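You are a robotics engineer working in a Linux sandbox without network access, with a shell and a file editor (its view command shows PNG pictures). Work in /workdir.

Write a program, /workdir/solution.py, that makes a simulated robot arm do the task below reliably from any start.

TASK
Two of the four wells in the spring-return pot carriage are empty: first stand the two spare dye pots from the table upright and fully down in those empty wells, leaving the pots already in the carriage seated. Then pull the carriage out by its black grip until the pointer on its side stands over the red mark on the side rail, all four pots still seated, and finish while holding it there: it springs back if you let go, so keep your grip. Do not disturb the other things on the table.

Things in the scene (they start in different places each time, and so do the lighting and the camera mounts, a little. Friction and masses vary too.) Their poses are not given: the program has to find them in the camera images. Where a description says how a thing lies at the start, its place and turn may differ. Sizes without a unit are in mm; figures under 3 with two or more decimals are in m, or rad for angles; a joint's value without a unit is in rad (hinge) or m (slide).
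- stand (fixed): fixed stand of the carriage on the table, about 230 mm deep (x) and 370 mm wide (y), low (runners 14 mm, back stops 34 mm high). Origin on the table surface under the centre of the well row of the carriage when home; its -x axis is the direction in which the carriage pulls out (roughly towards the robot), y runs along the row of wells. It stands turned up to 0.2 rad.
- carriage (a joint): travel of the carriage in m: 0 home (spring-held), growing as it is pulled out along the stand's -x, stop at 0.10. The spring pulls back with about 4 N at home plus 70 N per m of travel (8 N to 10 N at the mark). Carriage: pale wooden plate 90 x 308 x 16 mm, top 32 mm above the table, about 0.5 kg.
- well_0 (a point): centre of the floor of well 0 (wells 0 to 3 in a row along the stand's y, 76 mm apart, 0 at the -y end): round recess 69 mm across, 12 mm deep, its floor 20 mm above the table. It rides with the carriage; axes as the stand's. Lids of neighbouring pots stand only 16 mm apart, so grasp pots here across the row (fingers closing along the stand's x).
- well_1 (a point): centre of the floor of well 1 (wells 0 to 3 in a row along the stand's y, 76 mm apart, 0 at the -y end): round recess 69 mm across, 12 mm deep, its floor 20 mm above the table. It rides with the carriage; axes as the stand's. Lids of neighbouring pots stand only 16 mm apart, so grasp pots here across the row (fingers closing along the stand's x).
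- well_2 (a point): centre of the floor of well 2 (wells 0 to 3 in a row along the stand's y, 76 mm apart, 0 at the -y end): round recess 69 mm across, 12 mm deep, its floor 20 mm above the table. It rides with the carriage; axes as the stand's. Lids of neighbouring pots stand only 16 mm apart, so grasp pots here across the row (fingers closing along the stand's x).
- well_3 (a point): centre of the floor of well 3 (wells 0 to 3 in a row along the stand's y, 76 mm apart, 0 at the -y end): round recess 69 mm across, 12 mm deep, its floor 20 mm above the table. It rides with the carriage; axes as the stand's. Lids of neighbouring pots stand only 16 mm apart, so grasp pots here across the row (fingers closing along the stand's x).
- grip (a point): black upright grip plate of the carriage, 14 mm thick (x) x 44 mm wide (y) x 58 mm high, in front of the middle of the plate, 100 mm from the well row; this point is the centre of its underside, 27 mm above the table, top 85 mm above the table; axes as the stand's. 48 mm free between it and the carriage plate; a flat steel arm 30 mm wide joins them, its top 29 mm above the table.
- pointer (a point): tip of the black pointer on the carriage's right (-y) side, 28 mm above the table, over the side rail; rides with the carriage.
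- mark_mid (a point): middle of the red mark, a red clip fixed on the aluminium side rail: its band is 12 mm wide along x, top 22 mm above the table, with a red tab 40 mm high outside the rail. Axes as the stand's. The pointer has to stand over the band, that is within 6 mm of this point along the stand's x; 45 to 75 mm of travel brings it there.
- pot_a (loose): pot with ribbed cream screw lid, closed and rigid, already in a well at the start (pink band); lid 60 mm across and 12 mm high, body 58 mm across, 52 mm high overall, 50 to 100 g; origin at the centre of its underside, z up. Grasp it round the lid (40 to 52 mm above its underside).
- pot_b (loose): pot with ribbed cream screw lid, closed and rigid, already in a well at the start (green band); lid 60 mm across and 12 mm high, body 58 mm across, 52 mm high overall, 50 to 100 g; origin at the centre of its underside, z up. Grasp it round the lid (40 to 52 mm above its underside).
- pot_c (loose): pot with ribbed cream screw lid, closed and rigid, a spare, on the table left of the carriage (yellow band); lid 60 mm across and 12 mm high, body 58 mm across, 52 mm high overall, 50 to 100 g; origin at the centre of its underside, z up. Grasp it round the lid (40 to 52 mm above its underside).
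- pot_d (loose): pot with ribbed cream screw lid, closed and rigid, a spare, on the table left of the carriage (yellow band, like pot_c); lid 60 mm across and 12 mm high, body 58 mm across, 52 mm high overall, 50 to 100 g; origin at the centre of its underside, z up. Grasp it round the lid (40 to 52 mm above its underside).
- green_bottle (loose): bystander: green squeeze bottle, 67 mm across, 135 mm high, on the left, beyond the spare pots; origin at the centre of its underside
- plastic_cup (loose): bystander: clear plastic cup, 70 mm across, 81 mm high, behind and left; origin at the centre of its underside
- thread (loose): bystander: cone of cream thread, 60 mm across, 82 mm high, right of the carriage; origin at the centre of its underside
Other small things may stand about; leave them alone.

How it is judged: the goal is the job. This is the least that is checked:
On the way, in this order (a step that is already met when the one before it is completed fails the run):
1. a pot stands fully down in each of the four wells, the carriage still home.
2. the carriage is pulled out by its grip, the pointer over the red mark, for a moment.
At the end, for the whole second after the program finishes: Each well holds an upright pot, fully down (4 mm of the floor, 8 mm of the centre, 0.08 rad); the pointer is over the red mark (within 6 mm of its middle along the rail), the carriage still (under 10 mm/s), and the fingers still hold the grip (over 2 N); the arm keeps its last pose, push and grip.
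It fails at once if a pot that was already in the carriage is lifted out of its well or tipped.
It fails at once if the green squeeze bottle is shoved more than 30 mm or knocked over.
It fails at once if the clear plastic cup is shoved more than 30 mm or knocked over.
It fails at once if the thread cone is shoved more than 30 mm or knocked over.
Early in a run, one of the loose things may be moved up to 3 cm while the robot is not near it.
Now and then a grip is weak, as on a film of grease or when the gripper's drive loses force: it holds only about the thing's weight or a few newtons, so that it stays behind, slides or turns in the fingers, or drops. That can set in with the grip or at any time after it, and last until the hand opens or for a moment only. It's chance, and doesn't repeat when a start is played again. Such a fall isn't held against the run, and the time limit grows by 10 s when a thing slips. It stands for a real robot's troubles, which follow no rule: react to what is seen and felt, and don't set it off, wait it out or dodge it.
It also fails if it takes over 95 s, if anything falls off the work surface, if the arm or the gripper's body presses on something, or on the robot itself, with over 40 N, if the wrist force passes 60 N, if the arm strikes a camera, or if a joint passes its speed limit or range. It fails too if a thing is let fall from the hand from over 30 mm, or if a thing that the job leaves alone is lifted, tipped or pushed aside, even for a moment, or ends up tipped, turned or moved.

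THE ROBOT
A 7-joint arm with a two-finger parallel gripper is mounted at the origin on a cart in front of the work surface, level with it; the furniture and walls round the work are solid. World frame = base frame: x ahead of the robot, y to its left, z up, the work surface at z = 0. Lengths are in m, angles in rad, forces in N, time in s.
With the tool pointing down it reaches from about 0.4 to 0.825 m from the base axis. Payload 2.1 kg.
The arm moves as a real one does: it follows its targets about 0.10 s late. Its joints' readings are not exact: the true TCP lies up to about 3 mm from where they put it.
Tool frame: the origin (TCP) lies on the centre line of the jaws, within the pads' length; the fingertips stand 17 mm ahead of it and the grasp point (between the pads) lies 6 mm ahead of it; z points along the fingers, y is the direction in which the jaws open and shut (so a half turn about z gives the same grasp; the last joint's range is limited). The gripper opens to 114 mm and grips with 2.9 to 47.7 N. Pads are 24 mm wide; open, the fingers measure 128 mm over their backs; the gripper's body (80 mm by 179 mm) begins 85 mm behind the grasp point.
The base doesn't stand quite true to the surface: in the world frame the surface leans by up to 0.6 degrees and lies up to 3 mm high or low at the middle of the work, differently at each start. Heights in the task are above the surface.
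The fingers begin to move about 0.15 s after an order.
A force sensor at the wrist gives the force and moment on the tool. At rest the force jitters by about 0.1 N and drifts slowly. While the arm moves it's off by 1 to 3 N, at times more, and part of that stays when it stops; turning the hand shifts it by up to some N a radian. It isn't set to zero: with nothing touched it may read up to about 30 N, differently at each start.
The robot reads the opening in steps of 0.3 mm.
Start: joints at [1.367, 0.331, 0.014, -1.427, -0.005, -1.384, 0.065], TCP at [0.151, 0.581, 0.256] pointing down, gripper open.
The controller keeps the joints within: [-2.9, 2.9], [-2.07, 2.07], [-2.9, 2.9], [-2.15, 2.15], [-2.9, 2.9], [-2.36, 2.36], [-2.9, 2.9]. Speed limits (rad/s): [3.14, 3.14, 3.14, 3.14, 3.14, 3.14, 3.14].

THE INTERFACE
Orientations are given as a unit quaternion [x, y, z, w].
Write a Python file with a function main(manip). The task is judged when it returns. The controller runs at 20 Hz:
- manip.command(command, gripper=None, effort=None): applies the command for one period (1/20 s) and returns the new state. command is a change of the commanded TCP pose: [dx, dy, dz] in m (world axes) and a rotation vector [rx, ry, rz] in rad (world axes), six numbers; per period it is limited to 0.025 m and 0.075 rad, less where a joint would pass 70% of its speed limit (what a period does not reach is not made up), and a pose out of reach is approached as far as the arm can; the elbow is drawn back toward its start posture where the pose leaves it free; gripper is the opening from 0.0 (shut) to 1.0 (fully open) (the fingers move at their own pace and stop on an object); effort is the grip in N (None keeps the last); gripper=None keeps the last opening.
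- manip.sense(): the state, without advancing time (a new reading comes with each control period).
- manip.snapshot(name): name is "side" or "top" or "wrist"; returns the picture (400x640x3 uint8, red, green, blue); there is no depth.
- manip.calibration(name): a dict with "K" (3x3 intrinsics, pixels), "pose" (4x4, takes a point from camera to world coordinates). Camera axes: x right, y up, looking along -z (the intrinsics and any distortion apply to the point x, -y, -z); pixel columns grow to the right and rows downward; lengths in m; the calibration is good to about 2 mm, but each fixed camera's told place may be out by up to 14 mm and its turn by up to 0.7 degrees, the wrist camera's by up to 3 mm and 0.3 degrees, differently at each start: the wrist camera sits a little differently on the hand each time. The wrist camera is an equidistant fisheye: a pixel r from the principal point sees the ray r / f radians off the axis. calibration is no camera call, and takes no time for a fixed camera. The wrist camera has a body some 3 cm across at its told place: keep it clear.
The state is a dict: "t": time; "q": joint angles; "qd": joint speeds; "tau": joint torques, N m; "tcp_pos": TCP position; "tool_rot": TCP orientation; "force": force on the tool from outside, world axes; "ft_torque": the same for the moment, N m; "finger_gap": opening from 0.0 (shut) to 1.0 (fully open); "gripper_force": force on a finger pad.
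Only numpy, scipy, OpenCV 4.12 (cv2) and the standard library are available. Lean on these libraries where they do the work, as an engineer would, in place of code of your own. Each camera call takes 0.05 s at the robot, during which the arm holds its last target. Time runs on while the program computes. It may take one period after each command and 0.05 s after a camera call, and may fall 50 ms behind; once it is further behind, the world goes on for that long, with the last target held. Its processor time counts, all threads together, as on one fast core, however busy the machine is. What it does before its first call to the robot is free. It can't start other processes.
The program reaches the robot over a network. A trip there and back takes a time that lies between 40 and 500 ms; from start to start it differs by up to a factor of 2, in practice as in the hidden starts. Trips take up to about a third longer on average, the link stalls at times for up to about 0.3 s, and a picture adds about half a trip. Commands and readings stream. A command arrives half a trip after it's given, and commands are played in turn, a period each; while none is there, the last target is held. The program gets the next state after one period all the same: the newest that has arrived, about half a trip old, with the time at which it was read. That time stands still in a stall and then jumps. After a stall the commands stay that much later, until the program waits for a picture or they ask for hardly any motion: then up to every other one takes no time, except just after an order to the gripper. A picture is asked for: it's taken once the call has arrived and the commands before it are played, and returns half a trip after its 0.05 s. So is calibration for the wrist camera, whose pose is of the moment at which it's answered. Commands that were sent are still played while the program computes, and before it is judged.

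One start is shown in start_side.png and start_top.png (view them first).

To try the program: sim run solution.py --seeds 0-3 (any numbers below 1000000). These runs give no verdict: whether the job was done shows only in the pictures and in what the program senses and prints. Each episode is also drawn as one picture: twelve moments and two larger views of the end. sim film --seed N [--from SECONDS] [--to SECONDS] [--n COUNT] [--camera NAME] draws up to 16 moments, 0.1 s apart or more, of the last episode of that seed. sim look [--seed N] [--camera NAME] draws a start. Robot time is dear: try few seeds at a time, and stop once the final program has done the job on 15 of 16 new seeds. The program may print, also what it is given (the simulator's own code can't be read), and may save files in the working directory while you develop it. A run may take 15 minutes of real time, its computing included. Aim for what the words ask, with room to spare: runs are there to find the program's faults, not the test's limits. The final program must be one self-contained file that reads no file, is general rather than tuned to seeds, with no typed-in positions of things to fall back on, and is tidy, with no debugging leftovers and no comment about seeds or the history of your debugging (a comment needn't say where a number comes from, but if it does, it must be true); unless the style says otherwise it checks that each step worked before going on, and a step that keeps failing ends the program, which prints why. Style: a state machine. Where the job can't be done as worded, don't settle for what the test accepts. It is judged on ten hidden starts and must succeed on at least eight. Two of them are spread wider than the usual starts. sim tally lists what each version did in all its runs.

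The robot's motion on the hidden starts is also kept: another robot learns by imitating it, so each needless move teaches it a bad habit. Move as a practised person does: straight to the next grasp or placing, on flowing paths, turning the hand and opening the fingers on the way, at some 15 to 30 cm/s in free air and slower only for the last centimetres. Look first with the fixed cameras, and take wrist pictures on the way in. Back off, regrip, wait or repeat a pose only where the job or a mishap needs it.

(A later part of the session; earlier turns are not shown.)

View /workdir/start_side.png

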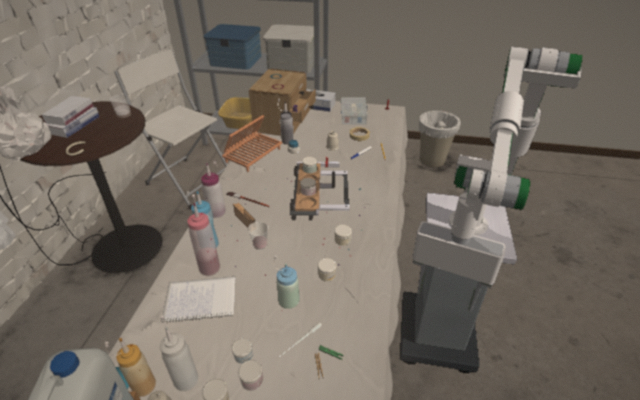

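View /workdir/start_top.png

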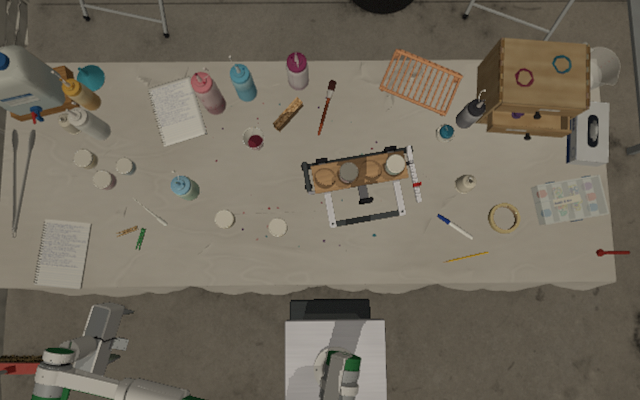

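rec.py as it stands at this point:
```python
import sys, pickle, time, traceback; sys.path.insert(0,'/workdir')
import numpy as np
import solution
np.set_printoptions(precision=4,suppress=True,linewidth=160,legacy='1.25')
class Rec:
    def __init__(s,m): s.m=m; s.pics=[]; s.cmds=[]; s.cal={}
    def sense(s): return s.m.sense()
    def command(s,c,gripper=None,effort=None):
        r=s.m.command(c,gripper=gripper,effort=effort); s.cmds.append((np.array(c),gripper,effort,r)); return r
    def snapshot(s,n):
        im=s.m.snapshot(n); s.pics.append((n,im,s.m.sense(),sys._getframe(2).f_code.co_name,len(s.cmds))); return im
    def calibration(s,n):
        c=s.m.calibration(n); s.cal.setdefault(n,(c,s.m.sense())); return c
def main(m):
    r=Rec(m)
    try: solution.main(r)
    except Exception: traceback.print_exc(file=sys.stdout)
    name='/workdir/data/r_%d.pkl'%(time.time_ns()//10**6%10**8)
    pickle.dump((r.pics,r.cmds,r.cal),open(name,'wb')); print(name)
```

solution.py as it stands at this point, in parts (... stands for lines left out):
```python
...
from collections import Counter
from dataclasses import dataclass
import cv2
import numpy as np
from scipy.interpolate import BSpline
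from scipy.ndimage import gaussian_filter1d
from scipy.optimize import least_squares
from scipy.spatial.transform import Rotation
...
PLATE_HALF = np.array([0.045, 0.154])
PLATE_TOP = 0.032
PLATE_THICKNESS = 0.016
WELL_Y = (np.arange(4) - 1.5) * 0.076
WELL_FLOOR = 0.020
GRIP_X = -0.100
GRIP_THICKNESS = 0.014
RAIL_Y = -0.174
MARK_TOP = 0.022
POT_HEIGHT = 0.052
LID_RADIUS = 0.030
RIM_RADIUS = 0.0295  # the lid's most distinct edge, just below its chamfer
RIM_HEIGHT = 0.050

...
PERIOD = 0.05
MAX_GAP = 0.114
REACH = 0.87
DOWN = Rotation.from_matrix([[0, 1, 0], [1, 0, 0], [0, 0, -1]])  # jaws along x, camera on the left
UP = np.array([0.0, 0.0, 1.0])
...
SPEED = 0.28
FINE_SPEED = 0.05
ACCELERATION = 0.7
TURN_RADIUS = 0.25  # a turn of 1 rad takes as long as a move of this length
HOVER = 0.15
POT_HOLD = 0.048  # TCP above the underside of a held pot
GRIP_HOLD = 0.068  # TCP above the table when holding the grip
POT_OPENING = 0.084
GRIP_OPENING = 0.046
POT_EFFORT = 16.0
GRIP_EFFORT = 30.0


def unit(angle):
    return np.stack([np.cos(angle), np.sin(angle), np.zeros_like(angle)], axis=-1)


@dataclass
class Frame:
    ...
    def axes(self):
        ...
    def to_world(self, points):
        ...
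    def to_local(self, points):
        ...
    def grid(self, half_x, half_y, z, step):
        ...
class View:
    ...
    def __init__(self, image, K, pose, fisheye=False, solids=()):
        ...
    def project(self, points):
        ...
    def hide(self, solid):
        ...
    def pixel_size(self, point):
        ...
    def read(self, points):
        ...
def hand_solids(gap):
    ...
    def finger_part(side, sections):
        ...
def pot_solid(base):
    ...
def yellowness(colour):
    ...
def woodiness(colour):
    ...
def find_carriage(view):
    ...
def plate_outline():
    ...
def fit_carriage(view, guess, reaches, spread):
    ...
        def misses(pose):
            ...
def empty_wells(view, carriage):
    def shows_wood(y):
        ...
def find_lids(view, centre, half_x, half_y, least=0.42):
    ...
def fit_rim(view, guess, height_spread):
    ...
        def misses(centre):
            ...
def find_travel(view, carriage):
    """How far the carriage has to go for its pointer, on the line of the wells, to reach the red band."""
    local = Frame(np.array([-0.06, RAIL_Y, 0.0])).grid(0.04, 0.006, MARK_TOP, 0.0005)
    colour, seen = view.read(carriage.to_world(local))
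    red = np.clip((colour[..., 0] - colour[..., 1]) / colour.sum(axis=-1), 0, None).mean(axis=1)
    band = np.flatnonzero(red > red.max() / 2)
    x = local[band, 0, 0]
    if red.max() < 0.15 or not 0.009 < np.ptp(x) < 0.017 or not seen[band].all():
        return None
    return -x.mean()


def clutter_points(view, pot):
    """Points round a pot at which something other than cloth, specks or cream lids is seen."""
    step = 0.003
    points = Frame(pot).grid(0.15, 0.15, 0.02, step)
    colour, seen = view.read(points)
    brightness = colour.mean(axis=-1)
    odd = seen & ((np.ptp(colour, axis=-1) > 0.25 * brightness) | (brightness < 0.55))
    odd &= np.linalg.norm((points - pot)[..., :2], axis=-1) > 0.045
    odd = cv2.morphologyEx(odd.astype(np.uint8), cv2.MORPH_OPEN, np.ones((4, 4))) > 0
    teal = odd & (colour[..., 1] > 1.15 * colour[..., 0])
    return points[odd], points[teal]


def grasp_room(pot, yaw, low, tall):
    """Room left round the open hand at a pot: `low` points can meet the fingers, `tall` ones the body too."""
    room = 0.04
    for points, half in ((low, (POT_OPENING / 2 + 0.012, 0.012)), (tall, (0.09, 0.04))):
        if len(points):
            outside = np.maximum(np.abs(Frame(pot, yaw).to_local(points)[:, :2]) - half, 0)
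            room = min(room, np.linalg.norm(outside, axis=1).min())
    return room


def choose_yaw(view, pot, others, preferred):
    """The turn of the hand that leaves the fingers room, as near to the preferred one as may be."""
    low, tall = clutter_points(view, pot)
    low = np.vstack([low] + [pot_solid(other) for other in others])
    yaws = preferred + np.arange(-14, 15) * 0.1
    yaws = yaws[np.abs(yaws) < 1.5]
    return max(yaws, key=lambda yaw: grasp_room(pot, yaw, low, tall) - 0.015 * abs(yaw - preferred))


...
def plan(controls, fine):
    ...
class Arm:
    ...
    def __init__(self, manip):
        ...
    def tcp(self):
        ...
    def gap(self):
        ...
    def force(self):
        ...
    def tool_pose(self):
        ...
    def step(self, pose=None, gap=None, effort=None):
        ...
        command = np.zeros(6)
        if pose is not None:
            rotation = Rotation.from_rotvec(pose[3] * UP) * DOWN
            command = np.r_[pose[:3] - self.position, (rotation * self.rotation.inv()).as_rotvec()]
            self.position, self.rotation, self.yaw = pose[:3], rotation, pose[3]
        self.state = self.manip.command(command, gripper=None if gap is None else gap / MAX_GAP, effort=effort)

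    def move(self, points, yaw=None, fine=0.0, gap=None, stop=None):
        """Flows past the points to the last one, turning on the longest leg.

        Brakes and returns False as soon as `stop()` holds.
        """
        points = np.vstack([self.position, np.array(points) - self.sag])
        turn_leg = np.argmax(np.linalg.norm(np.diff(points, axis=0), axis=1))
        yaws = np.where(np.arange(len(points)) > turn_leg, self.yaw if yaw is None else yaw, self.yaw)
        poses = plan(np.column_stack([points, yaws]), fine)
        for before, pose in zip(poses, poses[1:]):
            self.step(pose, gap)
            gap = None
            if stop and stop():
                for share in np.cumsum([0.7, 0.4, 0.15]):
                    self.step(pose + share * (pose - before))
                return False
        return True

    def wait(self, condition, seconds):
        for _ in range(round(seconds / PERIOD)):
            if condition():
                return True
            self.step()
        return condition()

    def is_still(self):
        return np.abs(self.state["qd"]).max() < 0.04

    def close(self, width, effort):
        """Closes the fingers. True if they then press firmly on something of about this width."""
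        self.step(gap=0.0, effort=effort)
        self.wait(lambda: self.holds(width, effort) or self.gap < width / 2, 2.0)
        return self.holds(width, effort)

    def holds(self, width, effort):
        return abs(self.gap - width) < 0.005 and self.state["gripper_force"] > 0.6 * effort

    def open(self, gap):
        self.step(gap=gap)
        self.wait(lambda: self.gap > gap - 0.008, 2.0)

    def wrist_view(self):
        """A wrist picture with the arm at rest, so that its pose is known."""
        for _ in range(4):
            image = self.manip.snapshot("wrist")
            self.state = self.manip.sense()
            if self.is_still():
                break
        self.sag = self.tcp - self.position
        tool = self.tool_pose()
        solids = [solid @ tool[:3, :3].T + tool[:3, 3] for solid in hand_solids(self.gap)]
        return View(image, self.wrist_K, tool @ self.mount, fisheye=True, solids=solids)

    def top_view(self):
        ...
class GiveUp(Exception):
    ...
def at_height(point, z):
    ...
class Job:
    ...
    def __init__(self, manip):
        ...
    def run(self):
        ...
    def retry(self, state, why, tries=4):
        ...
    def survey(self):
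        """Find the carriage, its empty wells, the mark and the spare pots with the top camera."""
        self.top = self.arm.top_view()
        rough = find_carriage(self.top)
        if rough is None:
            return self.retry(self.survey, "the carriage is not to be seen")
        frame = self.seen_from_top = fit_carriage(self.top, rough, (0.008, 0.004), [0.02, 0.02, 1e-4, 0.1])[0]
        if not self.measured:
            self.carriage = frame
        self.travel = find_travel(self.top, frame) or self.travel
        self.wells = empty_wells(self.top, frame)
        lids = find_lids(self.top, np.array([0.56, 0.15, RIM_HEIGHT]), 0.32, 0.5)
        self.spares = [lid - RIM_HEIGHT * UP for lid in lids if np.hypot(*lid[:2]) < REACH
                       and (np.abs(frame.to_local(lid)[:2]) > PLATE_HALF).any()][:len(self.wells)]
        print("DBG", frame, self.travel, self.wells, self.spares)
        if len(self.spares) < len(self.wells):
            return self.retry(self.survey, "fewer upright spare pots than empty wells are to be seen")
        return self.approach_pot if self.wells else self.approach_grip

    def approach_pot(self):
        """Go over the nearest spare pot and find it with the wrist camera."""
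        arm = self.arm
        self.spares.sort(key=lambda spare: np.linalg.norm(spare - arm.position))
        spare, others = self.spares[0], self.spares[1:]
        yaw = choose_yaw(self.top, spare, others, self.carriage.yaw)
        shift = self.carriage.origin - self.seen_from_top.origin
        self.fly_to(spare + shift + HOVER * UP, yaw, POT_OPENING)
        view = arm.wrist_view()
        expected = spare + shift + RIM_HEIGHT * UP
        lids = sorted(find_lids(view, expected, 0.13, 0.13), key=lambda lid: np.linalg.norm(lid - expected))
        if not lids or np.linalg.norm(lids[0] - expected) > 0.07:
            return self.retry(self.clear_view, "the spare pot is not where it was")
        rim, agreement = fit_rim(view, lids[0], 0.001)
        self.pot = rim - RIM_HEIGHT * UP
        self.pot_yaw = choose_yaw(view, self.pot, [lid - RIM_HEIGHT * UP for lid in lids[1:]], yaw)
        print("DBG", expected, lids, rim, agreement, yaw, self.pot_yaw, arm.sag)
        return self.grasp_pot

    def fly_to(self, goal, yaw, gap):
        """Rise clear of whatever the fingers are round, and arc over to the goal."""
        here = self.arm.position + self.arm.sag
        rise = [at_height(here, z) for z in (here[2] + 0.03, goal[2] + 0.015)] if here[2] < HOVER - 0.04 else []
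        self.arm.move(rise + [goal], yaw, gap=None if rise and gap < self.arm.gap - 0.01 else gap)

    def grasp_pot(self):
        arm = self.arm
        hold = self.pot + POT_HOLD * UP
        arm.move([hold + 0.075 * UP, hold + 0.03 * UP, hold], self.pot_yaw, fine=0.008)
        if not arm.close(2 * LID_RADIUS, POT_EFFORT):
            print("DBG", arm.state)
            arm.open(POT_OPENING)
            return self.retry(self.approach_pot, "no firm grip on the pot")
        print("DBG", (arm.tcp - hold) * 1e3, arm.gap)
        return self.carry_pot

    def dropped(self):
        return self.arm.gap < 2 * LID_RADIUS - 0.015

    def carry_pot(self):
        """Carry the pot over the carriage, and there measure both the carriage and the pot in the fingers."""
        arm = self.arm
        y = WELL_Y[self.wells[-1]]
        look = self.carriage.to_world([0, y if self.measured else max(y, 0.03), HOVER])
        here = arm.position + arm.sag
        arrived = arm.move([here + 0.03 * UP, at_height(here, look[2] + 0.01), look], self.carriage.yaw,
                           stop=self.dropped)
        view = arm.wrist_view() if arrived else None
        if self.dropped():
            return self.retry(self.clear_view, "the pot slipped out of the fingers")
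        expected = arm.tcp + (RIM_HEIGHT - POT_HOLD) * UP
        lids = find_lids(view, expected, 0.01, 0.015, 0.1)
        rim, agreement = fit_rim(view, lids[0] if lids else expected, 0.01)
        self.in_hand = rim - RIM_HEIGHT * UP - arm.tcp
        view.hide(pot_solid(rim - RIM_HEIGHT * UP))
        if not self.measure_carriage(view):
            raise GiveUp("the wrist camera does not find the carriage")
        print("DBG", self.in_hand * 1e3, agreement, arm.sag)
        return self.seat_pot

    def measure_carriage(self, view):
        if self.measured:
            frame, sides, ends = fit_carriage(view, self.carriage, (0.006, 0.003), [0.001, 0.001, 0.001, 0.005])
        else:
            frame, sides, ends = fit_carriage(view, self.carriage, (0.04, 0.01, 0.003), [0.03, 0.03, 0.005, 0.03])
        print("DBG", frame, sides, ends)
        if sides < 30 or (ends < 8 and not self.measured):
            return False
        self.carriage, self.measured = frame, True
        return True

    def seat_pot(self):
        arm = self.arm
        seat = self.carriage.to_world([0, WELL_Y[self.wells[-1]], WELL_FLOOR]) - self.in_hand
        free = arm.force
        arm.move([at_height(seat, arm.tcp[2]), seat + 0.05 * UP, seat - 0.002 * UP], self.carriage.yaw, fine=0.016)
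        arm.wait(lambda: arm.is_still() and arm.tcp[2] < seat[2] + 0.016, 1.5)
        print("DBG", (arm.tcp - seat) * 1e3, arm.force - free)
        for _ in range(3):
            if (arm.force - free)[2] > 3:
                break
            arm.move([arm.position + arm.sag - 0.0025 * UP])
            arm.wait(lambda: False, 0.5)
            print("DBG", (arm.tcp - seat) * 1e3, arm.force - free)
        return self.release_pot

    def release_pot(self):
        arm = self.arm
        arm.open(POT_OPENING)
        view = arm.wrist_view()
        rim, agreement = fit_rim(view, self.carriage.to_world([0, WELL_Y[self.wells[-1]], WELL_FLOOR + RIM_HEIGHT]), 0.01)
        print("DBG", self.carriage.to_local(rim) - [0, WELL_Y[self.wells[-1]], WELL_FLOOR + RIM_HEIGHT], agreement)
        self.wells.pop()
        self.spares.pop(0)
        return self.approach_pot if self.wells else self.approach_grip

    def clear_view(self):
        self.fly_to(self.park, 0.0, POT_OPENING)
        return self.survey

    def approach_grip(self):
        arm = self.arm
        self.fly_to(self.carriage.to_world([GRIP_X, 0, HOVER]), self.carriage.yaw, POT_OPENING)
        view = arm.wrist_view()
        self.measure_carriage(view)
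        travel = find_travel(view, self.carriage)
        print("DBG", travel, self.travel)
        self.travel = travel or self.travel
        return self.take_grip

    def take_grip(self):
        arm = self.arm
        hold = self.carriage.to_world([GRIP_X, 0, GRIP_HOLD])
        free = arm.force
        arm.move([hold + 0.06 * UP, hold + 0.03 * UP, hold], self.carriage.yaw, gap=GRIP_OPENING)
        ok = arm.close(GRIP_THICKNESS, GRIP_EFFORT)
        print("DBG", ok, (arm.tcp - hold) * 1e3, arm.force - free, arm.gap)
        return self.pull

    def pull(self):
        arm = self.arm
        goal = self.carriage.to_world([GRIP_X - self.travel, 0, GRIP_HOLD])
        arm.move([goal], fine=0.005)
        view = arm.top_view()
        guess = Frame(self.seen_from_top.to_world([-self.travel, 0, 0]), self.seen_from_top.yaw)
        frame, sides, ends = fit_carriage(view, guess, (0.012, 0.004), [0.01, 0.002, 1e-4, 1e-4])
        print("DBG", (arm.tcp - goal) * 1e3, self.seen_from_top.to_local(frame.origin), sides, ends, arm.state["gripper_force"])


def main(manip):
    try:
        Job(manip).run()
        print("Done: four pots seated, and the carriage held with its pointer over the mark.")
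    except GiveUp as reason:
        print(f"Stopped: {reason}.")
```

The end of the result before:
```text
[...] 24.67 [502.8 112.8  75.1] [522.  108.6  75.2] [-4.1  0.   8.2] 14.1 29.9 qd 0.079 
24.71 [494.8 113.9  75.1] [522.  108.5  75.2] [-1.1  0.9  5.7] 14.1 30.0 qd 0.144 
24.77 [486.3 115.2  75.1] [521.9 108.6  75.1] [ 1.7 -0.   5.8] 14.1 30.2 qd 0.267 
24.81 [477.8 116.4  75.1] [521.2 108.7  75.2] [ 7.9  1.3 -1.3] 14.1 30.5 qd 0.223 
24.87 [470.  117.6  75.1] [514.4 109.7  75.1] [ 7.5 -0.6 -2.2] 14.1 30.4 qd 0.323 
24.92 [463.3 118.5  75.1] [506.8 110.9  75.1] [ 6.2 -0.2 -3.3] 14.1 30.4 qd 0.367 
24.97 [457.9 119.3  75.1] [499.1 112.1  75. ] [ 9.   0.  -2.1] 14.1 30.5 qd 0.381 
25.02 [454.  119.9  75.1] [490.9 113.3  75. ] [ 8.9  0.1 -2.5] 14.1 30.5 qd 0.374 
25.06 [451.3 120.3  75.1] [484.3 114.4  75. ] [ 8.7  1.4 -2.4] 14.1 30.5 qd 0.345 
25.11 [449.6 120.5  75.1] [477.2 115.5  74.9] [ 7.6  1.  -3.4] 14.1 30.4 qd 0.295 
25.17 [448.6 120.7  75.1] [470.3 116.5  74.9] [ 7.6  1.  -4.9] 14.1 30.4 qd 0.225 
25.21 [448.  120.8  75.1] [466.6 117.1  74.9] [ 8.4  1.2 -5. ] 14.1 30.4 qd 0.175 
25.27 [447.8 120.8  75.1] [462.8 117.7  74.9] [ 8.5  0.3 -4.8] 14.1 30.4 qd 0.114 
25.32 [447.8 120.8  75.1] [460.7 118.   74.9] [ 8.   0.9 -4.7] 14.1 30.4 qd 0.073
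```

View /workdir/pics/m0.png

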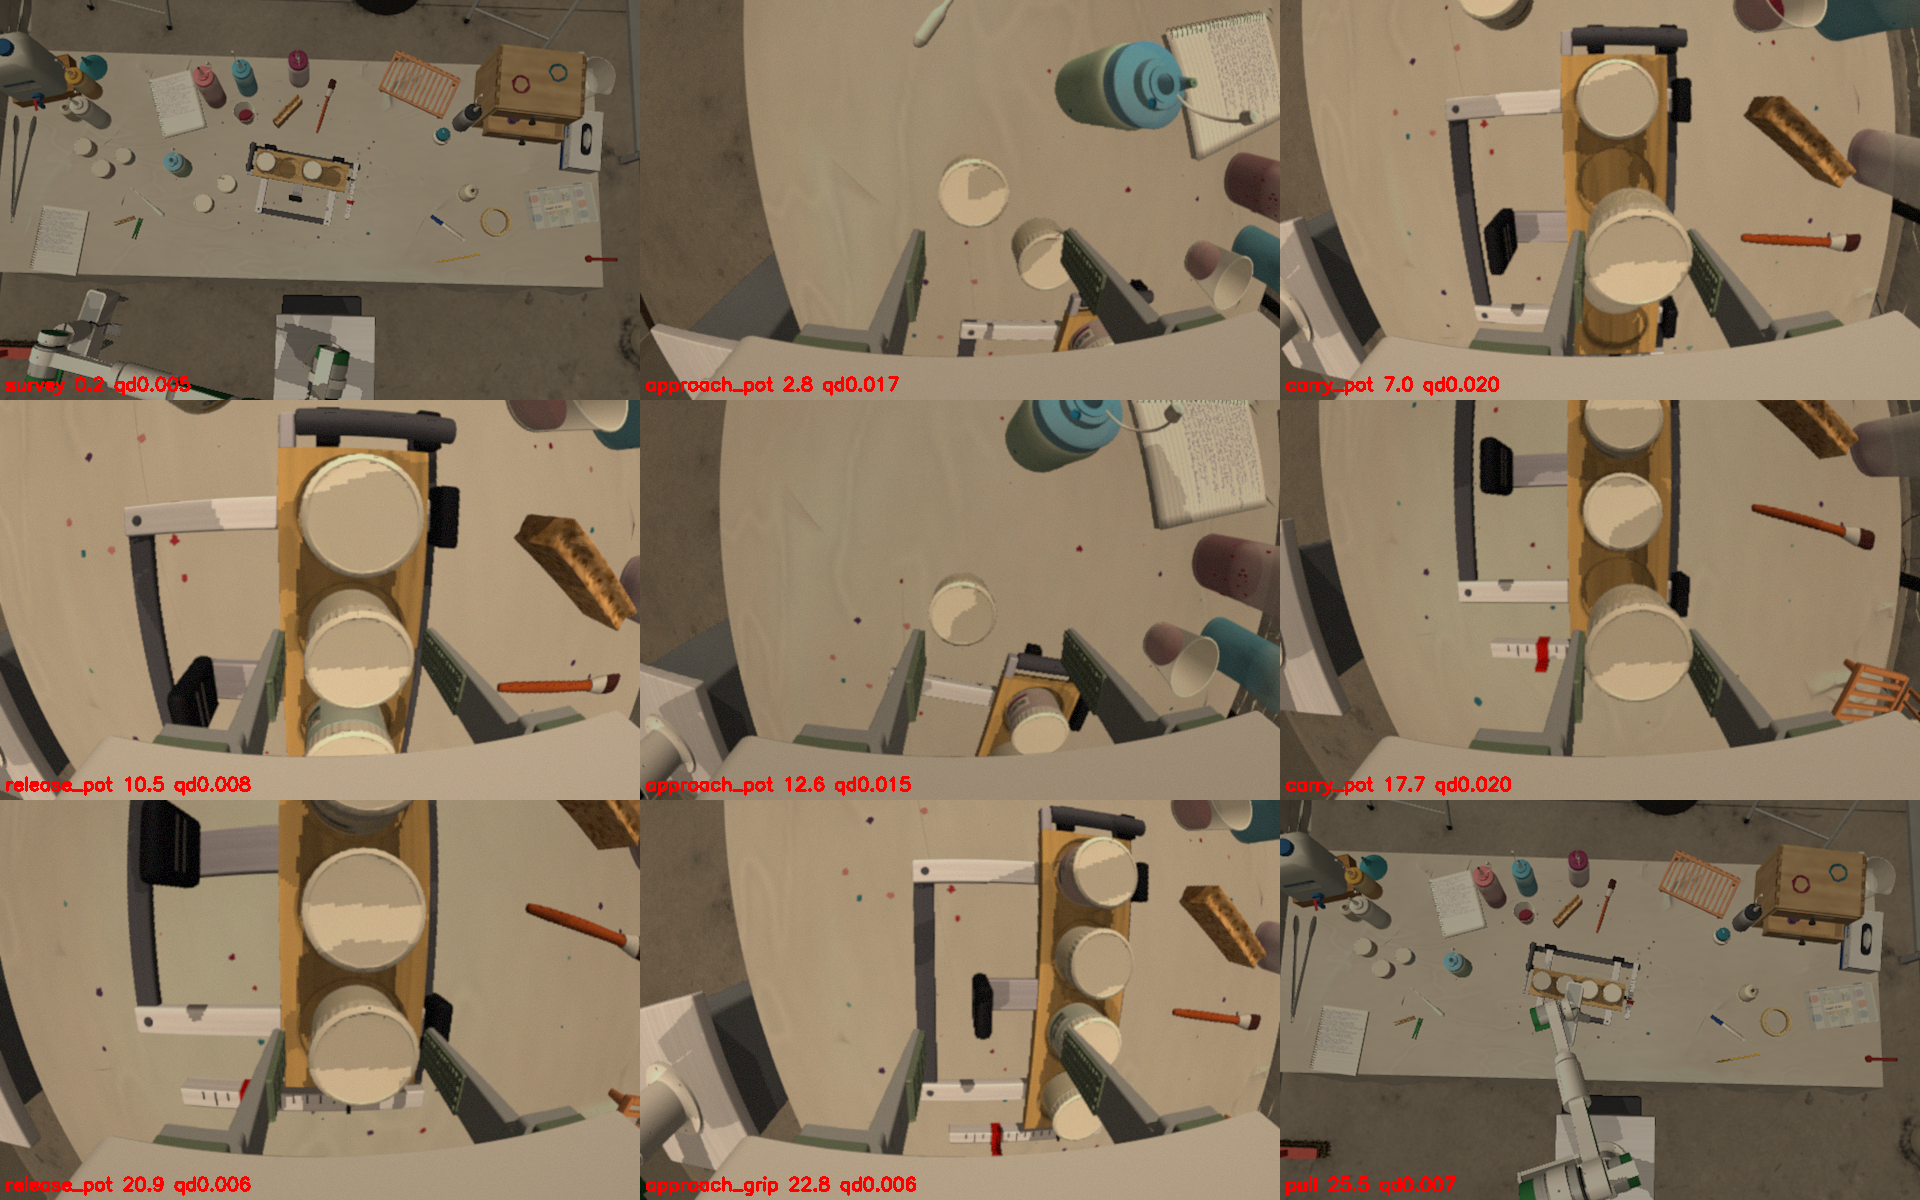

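```bash
cd /workdir; cat > ld.py <<'E'
import pickle,numpy as np,cv2
from solution import *
np.set_printoptions(precision=4,suppress=True,linewidth=160,legacy='1.25')
def T(s):
    M=np.eye(4);M[:3,:3]=Rotation.from_quat(s['tool_rot']).as_matrix();M[:3,3]=s['tcp_pos'];return M
def load(f):
    pics,cmds,cal=pickle.load(open(f,'rb')); he=np.linalg.inv(T(cal['wrist'][1]))@cal['wrist'][0]['pose']; out=[]
    for n,im,s,st,k in pics:
        if n=='wrist':
            M=T(s); v=View(im,cal[n][0]['K'],M@he,True,[x@M[:3,:3].T+M[:3,3] for x in hand_solids(s['finger_gap']*.114)])
        else: v=View(im,cal[n][0]['K'],cal[n][0]['pose'])
        out.append((st,v,s))
    return out
E
cat > t4.py <<'E'
from ld import *
L=load('data/r_20710039.pkl')
f=Frame(np.array([.6228,.0946,.0076]),-.146); rows=[]
for i in (0,5,6,7,8):
    st,v,s=L[i]
    g=fit_carriage(v,f,(.006,.003),[.003,.003,.003,.01])[0] if v.fisheye else Frame(np.array([.6239,.0846,0]),-.1668)
    r=[]
    for z in(.022,.028):
        P=Frame(np.array([-.04,-.18,0])).grid(.06,.04,z,.0002); c,seen=v.read(g.to_world(P)); c=np.clip(c*140,0,255)*(.7+.3*seen[...,None])
        c[::50,::4]=(0,255,0); c[::4,::50]=(0,255,0); c[500,::2]=(0,0,255); r.append(c[:600,:400])
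    rows.append(np.vstack(r)); print(st,g,find_travel(v,g))
cv2.imwrite('pics/m0.png',np.hstack(rows)[...,::-1].astype(np.uint8))
E
python3 t4.py
```

View /workdir/pics/m0.png

```text
survey Frame(origin=array([0.6239, 0.0846, 0.    ]), yaw=-0.1668) None
carry_pot Frame(origin=array([0.6222, 0.0947, 0.0071]), yaw=-0.14877790284394052) 0.07424999999999998
release_pot Frame(origin=array([0.6217, 0.0942, 0.0073]), yaw=-0.1462602316057063) None
approach_grip Frame(origin=array([0.623 , 0.0947, 0.0076]), yaw=-0.14381869582487303) 0.07574999999999998
pull Frame(origin=array([0.6239, 0.0846, 0.    ]), yaw=-0.1668) None
```

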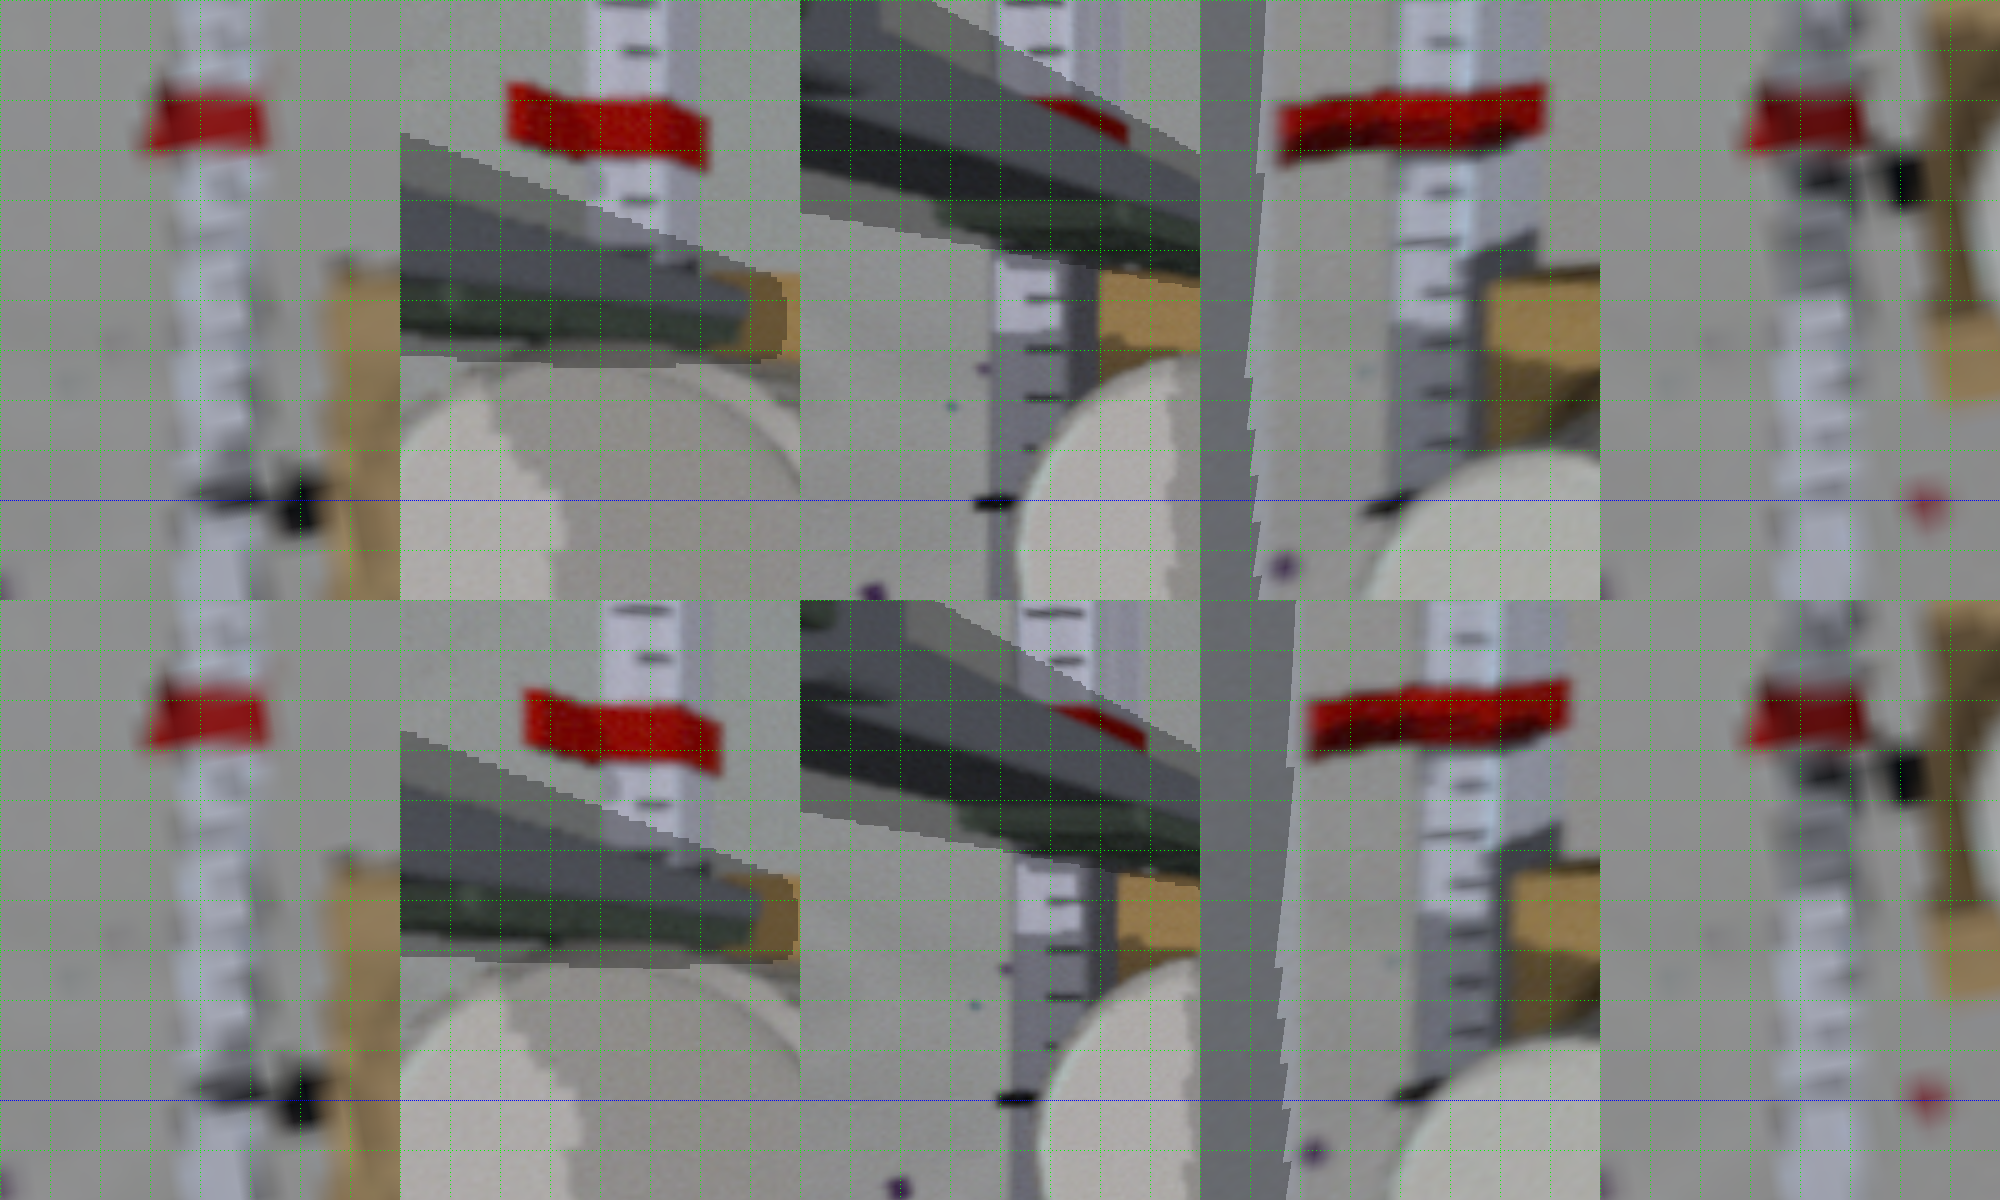

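```bash
cd /workdir; python3 - <<'E'
s=open('solution.py').read()
def sub(a,b):
    global s
    assert s.count(a)==1,a
    s=s.replace(a,b)
i=s.index('    local = Frame(np.array([-0.06, RAIL_Y'); j=s.index('def clutter_points')
s=s[:i]+'''    local = Frame(np.array([-0.06, RAIL_Y, 0.0])).grid(0.04, 0.006, MARK_TOP, 0.0005)
    colour, seen = view.read(carriage.to_world(local))
    red = (colour[..., 0] - colour[..., 1]).mean(axis=1)
    weight = np.clip(red - 0.35 * red.max(), 0, None)
    x = local[:, 0, 0]
    if red.max() < 0.25 or not 0.009 < np.ptp(x[weight > 0]) < 0.02 or not seen[weight > 0].all():
        return None
    return -np.average(x, weights=weight)


'''+s[j:]
sub('RAIL_Y = -0.174','RAIL_Y = -0.175')
sub('    room = 0.04\n','    room = np.inf\n')
sub('def choose_yaw(view, pot, others, preferred):','def choose_yaw(view, pot, others, preferred, enough):')
sub('leaves the fingers room, as near','leaves it `enough` room, as near')
sub('key=lambda yaw: grasp_room(pot, yaw, low, tall) - 0.015 * abs(yaw - preferred))','key=lambda yaw: min(grasp_room(pot, yaw, low, tall), enough) - 0.015 * abs(yaw - preferred))')
sub('POT_EFFORT = 16.0','POT_EFFORT = 15.0')
sub('GRIP_EFFORT = 30.0','GRIP_EFFORT = 30.0\nARM_YIELD = 0.008  # how far the arm gives way to the spring')
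i=s.index('    def move(self'); j=s.index('    def wait(self')
s=s[:i]+'''    def move(self, points, yaw=None, fine=0.0, gap=None, close=None, stop=None):
        """Flows past the points to the last one, turning on the longest leg.

        The fingers go to `gap` on the way, and close with the effort `close` on arrival.
        Brakes and returns False as soon as `stop()` holds.
        """
        points = np.vstack([self.position, np.array(points) - self.sag])
        turn_leg = np.argmax(np.linalg.norm(np.diff(points, axis=0), axis=1))
        yaws = np.where(np.arange(len(points)) > turn_leg, self.yaw if yaw is None else yaw, self.yaw)
        poses = plan(np.column_stack([points, yaws]), fine)
        orders = {len(poses) // 3: (gap, None)}
        if close:
            orders[len(poses) - 5] = (0.0, close)
        for i in range(1, len(poses)):
            self.step(poses[i], *orders.get(i, ()))
            if stop and stop():
                for share in np.cumsum([0.7, 0.4, 0.15]):
                    self.step(poses[i] + share * (poses[i] - poses[i - 1]))
                return False
        return True

'''+s[j:]
i=s.index('    def close(self'); j=s.index('    def wrist_view')
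s=s[:i]+'''    def holds(self, width, effort):
        """Whether the fingers press firmly on something of about this width."""
        return abs(self.gap - width) < 0.004 and self.state["gripper_force"] > 0.6 * effort

    def await_hold(self, width, effort):
        self.wait(lambda: self.holds(width, effort) or self.gap < width / 2, 1.8)
        return self.holds(width, effort)

    def open(self, gap):
        """Orders the fingers open and gives them the time to let go."""
        self.step(gap=gap)
        for _ in range(5):
            self.step()

'''+s[j:]
i=s.index('    def approach_pot(self)'); j=s.index('def main(')
s=s[:i]+'''    def approach_pot(self):
        """Go over the nearest spare pot and find it with the wrist camera."""
        arm = self.arm
        self.spares.sort(key=lambda spare: np.linalg.norm(spare - arm.position))
        spare, others = self.spares[0], self.spares[1:]
        yaw = choose_yaw(self.top, spare, others, self.carriage.yaw, 0.035)
        shift = self.carriage.origin - self.seen_from_top.origin
        self.fly_to(spare + shift + HOVER * UP, yaw, POT_OPENING)
        view = arm.wrist_view()
        expected = spare + shift + RIM_HEIGHT * UP
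        lids = sorted(find_lids(view, expected, 0.13, 0.13), key=lambda lid: np.linalg.norm(lid - expected))
        if not lids or np.linalg.norm(lids[0] - expected) > 0.07:
            return self.retry(self.clear_view, "the spare pot is not where it was")
        rim, agreement = fit_rim(view, lids[0], 0.001)
        self.pot = rim - RIM_HEIGHT * UP
        self.pot_yaw = choose_yaw(view, self.pot, [lid - RIM_HEIGHT * UP for lid in lids[1:]], yaw, 0.022)
        print("DBG", expected, rim, agreement, yaw, self.pot_yaw, arm.sag)
        return self.grasp_pot

    def rise(self, z):
        """Control points that take the hand straight up from whatever the fingers are round."""
        here = self.arm.position + self.arm.sag
        return [here + 0.03 * UP, at_height(here, z)] if here[2] < z - 0.04 else []

    def fly_to(self, goal, yaw, gap):
        self.arm.move(self.rise(goal[2] + 0.01) + [goal], yaw, gap=gap)

    def grasp_pot(self):
        arm = self.arm
        hold = self.pot + POT_HOLD * UP
        arm.move([hold + 0.075 * UP, hold + 0.03 * UP, hold], self.pot_yaw, fine=0.008, close=POT_EFFORT)
        if not arm.await_hold(2 * LID_RADIUS, POT_EFFORT):
            print("DBG", arm.state)
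            arm.open(POT_OPENING)
            return self.retry(self.approach_pot, "no firm grip on the pot")
        return self.carry_pot

    def dropped(self):
        return self.arm.gap < 2 * LID_RADIUS - 0.015

    def carry_pot(self):
        """Carry the pot over the carriage, and there measure both the carriage and the pot in the fingers."""
        arm = self.arm
        y = WELL_Y[self.wells[-1]]
        look = self.carriage.to_world([0, y if self.measured else max(y, 0.03), HOVER])
        arrived = arm.move(self.rise(look[2] + 0.01) + [look], self.carriage.yaw, stop=self.dropped)
        view = arm.wrist_view() if arrived else None
        if self.dropped():
            return self.retry(self.clear_view, "the pot slipped out of the fingers")
        expected = arm.tcp + (RIM_HEIGHT - POT_HOLD) * UP
        lids = find_lids(view, expected, 0.01, 0.015, 0.1)
        rim, agreement = fit_rim(view, lids[0] if lids else expected, 0.01)
        self.in_hand = rim - RIM_HEIGHT * UP - arm.tcp
        view.hide(pot_solid(rim - RIM_HEIGHT * UP))
        if not self.measure_carriage(view):
            raise GiveUp("the wrist camera does not find the carriage")
        print("DBG", self.in_hand * 1e3, agreement, arm.sag, find_travel(view, self.carriage))
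        return self.seat_pot

    def measure_carriage(self, view):
        if self.measured:
            frame, sides, ends = fit_carriage(view, self.carriage, (0.006, 0.003), [0.001, 0.001, 0.001, 0.005])
        else:
            frame, sides, ends = fit_carriage(view, self.carriage, (0.04, 0.01, 0.003), [0.03, 0.03, 0.005, 0.03])
        print("DBG", frame, sides, ends)
        if sides < 30 or (ends < 8 and not self.measured):
            return False
        self.carriage, self.measured = frame, True
        return True

    def seat_pot(self):
        """Lower the pot into the well until its floor is felt."""
        arm = self.arm
        seat = self.carriage.to_world([0, WELL_Y[self.wells[-1]], WELL_FLOOR]) - self.in_hand
        free = arm.force[2]

        def presses(force):
            return arm.force[2] - free > force

        arm.move([at_height(seat, arm.tcp[2]), seat + 0.05 * UP, seat - 0.003 * UP], self.carriage.yaw, fine=0.016,
                 stop=lambda: presses(10) or self.dropped())
        arm.wait(lambda: arm.tcp[2] < seat[2] + 0.002 or presses(6), 1.2)
        for _ in range(20):
            if presses(3):
                break
            arm.step(np.r_[arm.position - 0.0003 * UP, arm.yaw])
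        print("DBG", (arm.tcp - seat) * 1e3, arm.force[2] - free, _)
        if self.dropped():
            return self.retry(self.clear_view, "the pot slipped out of the fingers")
        if arm.tcp[2] > seat[2] + 0.006:
            return self.retry(self.carry_pot, "the pot caught on the well's edge")
        return self.release_pot

    def release_pot(self):
        arm = self.arm
        arm.open(POT_OPENING)
        view = arm.wrist_view()
        rim, agreement = fit_rim(view, self.carriage.to_world([0, WELL_Y[self.wells[-1]], WELL_FLOOR + RIM_HEIGHT]), 0.01)
        print("DBG", (self.carriage.to_local(rim) - [0, WELL_Y[self.wells[-1]], WELL_FLOOR + RIM_HEIGHT]) * 1e3, agreement)
        self.wells.pop()
        self.spares.pop(0)
        return self.approach_pot if self.wells else self.take_grip

    def clear_view(self):
        self.fly_to(self.park, 0.0, POT_OPENING)
        return self.survey

    def grip_pose(self, travel):
        """Where the TCP holds the grip. A held pot is centred between the jaws, so its seen offset is the camera's."""
        bias = self.in_hand @ self.carriage.axes()[0]
        return self.carriage.to_world([GRIP_X - bias - travel, 0, GRIP_HOLD])

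    def take_grip(self):
        arm = self.arm
        hold = self.grip_pose(0)
        free = arm.force
        arm.move(self.rise(hold[2] + 0.075) + [hold + 0.075 * UP, hold + 0.03 * UP, hold], self.carriage.yaw,
                 gap=GRIP_OPENING, close=GRIP_EFFORT)
        ok = arm.await_hold(GRIP_THICKNESS, GRIP_EFFORT)
        print("DBG", ok, (arm.tcp - hold) * 1e3, arm.force - free, arm.gap)
        return self.pull

    def pull(self):
        arm = self.arm
        goal = self.grip_pose(self.travel)
        arm.move([self.grip_pose(self.travel + ARM_YIELD)], fine=0.005)
        for _ in range(3):
            view = arm.top_view()
            guess = Frame(self.seen_from_top.to_world([-self.travel, 0, 0]), self.seen_from_top.yaw)
            frame, sides, ends = fit_carriage(view, guess, (0.012, 0.004), [0.01, 0.002, 1e-4, 1e-4])
            print("DBG", arm.state["t"], (arm.tcp - goal) * 1e3, self.seen_from_top.to_local(frame.origin)[0] + self.travel, sides, ends, arm.state["gripper_force"], arm.force)
            arm.wait(lambda: False, 0.6)


'''+s[j:]
s=s.replace('else self.approach_grip','else self.take_grip')
open('solution.py','w').write(s)
E
sim run rec.py --seeds 1,12,41,90
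```

```text
seed 1: ran (16.95 s, 0.24 s of it while the program computed)
  peaks (forces smoothed over 0.04 s; joint_speed as a share of its limit): {'wrist_N': 53.76, 'joint_speed': 0.29}
  printed:
      0.0 s  survey
    DBG Frame(origin=array([ 0.5512, -0.0575, -0.    ]), yaw=0.17875870220468495) 0.05305082602374915 [0, 2] [array([0.392, 0.37 , 0.   ]), array([0.616, 0.36 , 0.   ])]
      0.2 s  approach_pot
    DBG [0.392 0.37  0.05 ] [0.399  0.3516 0.0538] 0.9416666666666667 0.17875870220468495 0.17875870220468495 [ 0.0042 -0.0029  0.0038]
      2.6 s  grasp_pot
      4.1 s  carry_pot
    DBG Frame(origin=array([ 0.5704, -0.0754, -0.0286]), yaw=0.19309866449142343) 64 55
    DBG [ -1.8922  -2.7078 -46.3977] 0.7567567567567568 [ 0.0034 -0.0021  0.0031] None
      6.9 s  seat_pot
    DBG [-0.1888 -4.2324 30.3046] 37.17349163924362 0
             the pot caught on the well's edge
      8.0 s  carry_pot
    DBG Frame(origin=array([ 0.5678, -0.074 , -0.0292]), yaw=0.18941887009407077) 54 56
    DBG [  2.7409 -14.9738 -49.1432] 0.5803571428571429 [ 0.0047 -0.0035  0.0034] None
      9.2 s  seat_pot
    DBG [ 3.4931 -8.301  15.2471] 36.960969641460444 0
             the pot caught on the well's edge
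     10.4 s  carry_pot
    DBG Frame(origin=array([ 0.5713, -0.0728, -0.0352]), yaw=0.1896561263200926) 53 52
    DBG [  4.5509 -19.8751 -45.9446] 0.5955056179775281 [ 0.0029 -0.0024  0.0031] None
     11.9 s  seat_pot
    DBG [  5.2135 -12.252   17.6243] 40.3168948259037 0
             the pot caught on the well's edge
     13.1 s  carry_pot
    DBG Frame(origin=array([ 0.5709, -0.0729, -0.0388]), yaw=0.18988632605452976) 50 50
    DBG [  5.4042   0.2111 -53.4319] 0.4666666666666667 [ 0.0028 -0.0031  0.0034] None
     14.4 s  seat_pot
    DBG [ 1.3305  1.1943 13.8856] 40.131588414808206 0
             the pot caught on the well's edge
    Stopped: the pot caught on the well's edge, 4 times.
    /workdir/data/r_20847113.pkl
seed 12: ran (27.67 s, 0.36 s of it while the program computed)
  peaks (forces smoothed over 0.04 s; joint_speed as a share of its limit): {'wrist_N': 33.5, 'joint_speed': 0.34}
  printed:
      0.0 s  survey
    DBG Frame(origin=array([ 0.5594,  0.1407, -0.    ]), yaw=-0.1365133623094486) 0.05566831953260519 [0, 1] [array([0.462, 0.34 , 0.   ]), array([0.696, 0.182, 0.   ])]
      0.2 s  approach_pot
    DBG [0.462 0.34  0.05 ] [0.4582 0.3312 0.055 ] 0.95 -0.0365133623094486 0.5634866376905515 [ 0.0017 -0.      0.0047]
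      2.9 s  grasp_pot
      4.8 s  carry_pot
    DBG Frame(origin=array([ 0.5582,  0.1331, -0.0092]), yaw=-0.10455661993111269) 57 49
    DBG [ -0.4925  -0.2664 -48.0456] 0.8333333333333334 [ 0.0022 -0.0006  0.0048] None
      7.0 s  seat_pot
    DBG [ 0.2324 -0.2094 14.1455] 34.03878457267969 0
             the pot caught on the well's edge
      8.6 s  carry_pot
    DBG Frame(origin=array([0.557 , 0.1302, 0.0044]), yaw=-0.12067115696999448) 124 12
    DBG [ -0.6108  -0.7376 -41.1934] 0.8666666666666667 [ 0.0021 -0.0001  0.0043] None
      9.9 s  seat_pot
    DBG [ 0.2084 -0.0648  2.5606] 9.248255855163778 0
     11.1 s  release_pot
    DBG [ 2.5817 -0.3908  2.0387] 0.9339622641509434
     11.6 s  approach_pot
    DBG [0.6936 0.1715 0.0544] [0.7122 0.1842 0.0584] 0.9833333333333333 -0.12067115696999448 -1.3206711569699947 [ 0.0022 -0.0005  0.0055]
     13.6 s  grasp_pot
     15.9 s  carry_pot
    DBG Frame(origin=array([0.5563, 0.1302, 0.0041]), yaw=-0.12191502240291811) 126 0
    DBG [ -0.1686   0.4581 -48.0031] 0.948051948051948 [ 0.0024 -0.0009  0.0061] None
     18.6 s  seat_pot
    DBG [0.5197 0.9956 1.5185] 22.765884247924326 0
     19.9 s  release_pot
    DBG [2.3753 1.3502 2.1542] 0.794392523364486
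     20.5 s  take_grip
    DBG True [-0.1461  0.2405  0.5721] [-0.9997 -0.9041  0.7124] 0.014070776818742295
     22.8 s  pull
    DBG 23.95 [-0.2053  0.5113  0.1098] 4.4328209784831596e-05 181 56 30.304235816001892 [11.7435 10.8665 -5.5592]
    DBG 24.8 [-1.445   0.6667  0.1341] -0.001653298805295668 181 56 30.293564200401306 [12.1885 10.9409 -8.5641]
    DBG 25.6417 [-2.2711  0.7643  0.1177] -0.0025945902885799108 180 56 30.28534233570099 [11.9407 11.4321 -7.7572]
    Done: four pots seated, and the carriage held with its pointer over the mark.
    /workdir/data/r_20855331.pkl
seed 41: ran (20.14 s, 0.82 s of it while the program computed)
  peaks (forces smoothed over 0.04 s; joint_speed as a share of its limit): {'wrist_N': 3.31, 'joint_speed': 0.36}
  printed:
      0.0 s  survey
    DBG Frame(origin=array([ 0.596 , -0.0236, -0.    ]), yaw=0.13357653748441253) 0.06847441842743164 [2, 3] [array([0.472, 0.304, 0.   ]), array([0.328, 0.302, 0.   ])]
      0.3 s  approach_pot
             the spare pot is not where it was
      3.2 s  clear_view
      5.8 s  survey
    DBG Frame(origin=array([ 0.596 , -0.0236, -0.    ]), yaw=0.13381049699394879) 0.0685148956613966 [2, 3] [array([0.472, 0.304, 0.   ]), array([0.354, 0.292, 0.   ])]
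      6.1 s  approach_pot
             the spare pot is not where it was
      8.5 s  clear_view
     10.9 s  survey
    DBG Frame(origin=array([ 0.596 , -0.0236, -0.    ]), yaw=0.133244027216697) 0.0684664528541616 [2, 3] [array([0.472, 0.304, 0.   ]), array([0.354, 0.292, 0.   ])]
     11.2 s  approach_pot
             the spare pot is not where it was
     13.6 s  clear_view
     16.1 s  survey
    DBG Frame(origin=array([ 0.596 , -0.0236, -0.    ]), yaw=0.13351721449446485) 0.06846642439294769 [2, 3] [array([0.472, 0.304, 0.   ]), array([0.354, 0.292, 0.   ])]
     16.3 s  approach_pot
             the spare pot is not where it was
    Stopped: the spare pot is not where it was, 4 times.
    /workdir/data/r_20847036.pkl
seed 90: ran (26.02 s, 0.33 s of it while the program computed)
  peaks (forces smoothed over 0.04 s; joint_speed as a share of its limit): {'wrist_N': 18.26, 'joint_speed': 0.22}
  printed:
      0.0 s  survey
    DBG Frame(origin=array([ 0.6328, -0.0192,  0.    ]), yaw=-0.03139285245276769) 0.06657121440295233 [0, 1] [array([0.404, 0.352, 0.   ]), array([0.498, 0.248, 0.   ])]
      0.3 s  approach_pot
    DBG [0.404 0.352 0.05 ] [0.3955 0.3626 0.0459] 0.8916666666666667 -0.03139285245276769 -0.03139285245276769 [ 0.0029 -0.0023  0.0037]
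      2.7 s  grasp_pot
      4.2 s  carry_pot
    DBG Frame(origin=array([ 0.6266, -0.0091,  0.0029]), yaw=-0.021429157488553365) 111 53
    DBG [  1.1751  -1.3447 -46.6814] 0.7948717948717948 [ 0.0021 -0.0015  0.0031] None
      7.1 s  seat_pot
    DBG [ 0.39   -0.4287 -3.5219] 3.650396229165475 7
      9.0 s  release_pot
    DBG [0.404  0.3616 0.8537] 0.7129629629629629
      9.5 s  approach_pot
    DBG [0.4918 0.2581 0.0529] [0.4928 0.2592 0.051 ] 0.925 -0.021429157488553365 -0.021429157488553365 [ 0.0024 -0.0016  0.004 ]
     12.2 s  grasp_pot
     13.7 s  carry_pot
    DBG Frame(origin=array([ 0.6255, -0.0091,  0.0023]), yaw=-0.02282615033095915) 127 0
    DBG [  0.5551   0.8747 -45.9623] 0.8552631578947368 [ 0.0024 -0.0014  0.0033] 0.065562428128905
     16.6 s  seat_pot
    DBG [ 0.0271 -0.5521  1.8965] 8.442422053139286 0
     17.8 s  release_pot
    DBG [ 2.4711 -0.8962  2.2489] 0.9230769230769231
     18.4 s  take_grip
    DBG True [-0.0855 -0.4789  0.5069] [-1.926  -0.0546  1.3351] 0.014070776818742295
     20.8 s  pull
    DBG 22.25 [ 1.1421 -0.0213 -0.0138] 0.0010765639840047275 155 51 30.4509499669075 [12.5058 -2.0195 -8.891 ]
    DBG 23.15 [ 0.6469 -0.0074  0.0056] 0.0006276623163050665 158 51 30.447585582733154 [ 12.7703  -1.7216 -11.1581]
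    DBG 23.9917 [0.2143 0.0055 0.02  ] 8.787417007430354e-05 157 51 30.442301630973816 [ 12.6207  -1.8558 -13.0137]
    Done: four pots seated, and the carriage held with its pointer over the mark.
    /workdir/data/r_20855024.pkl
seed 1 drawn, picture: /workdir/pics/film_7_1.png
seed 12 drawn, picture: /workdir/pics/film_7_12.png
seed 41 drawn, picture: /workdir/pics/film_7_41.png
seed 90 drawn, picture: /workdir/pics/film_7_90.png
4 run
```

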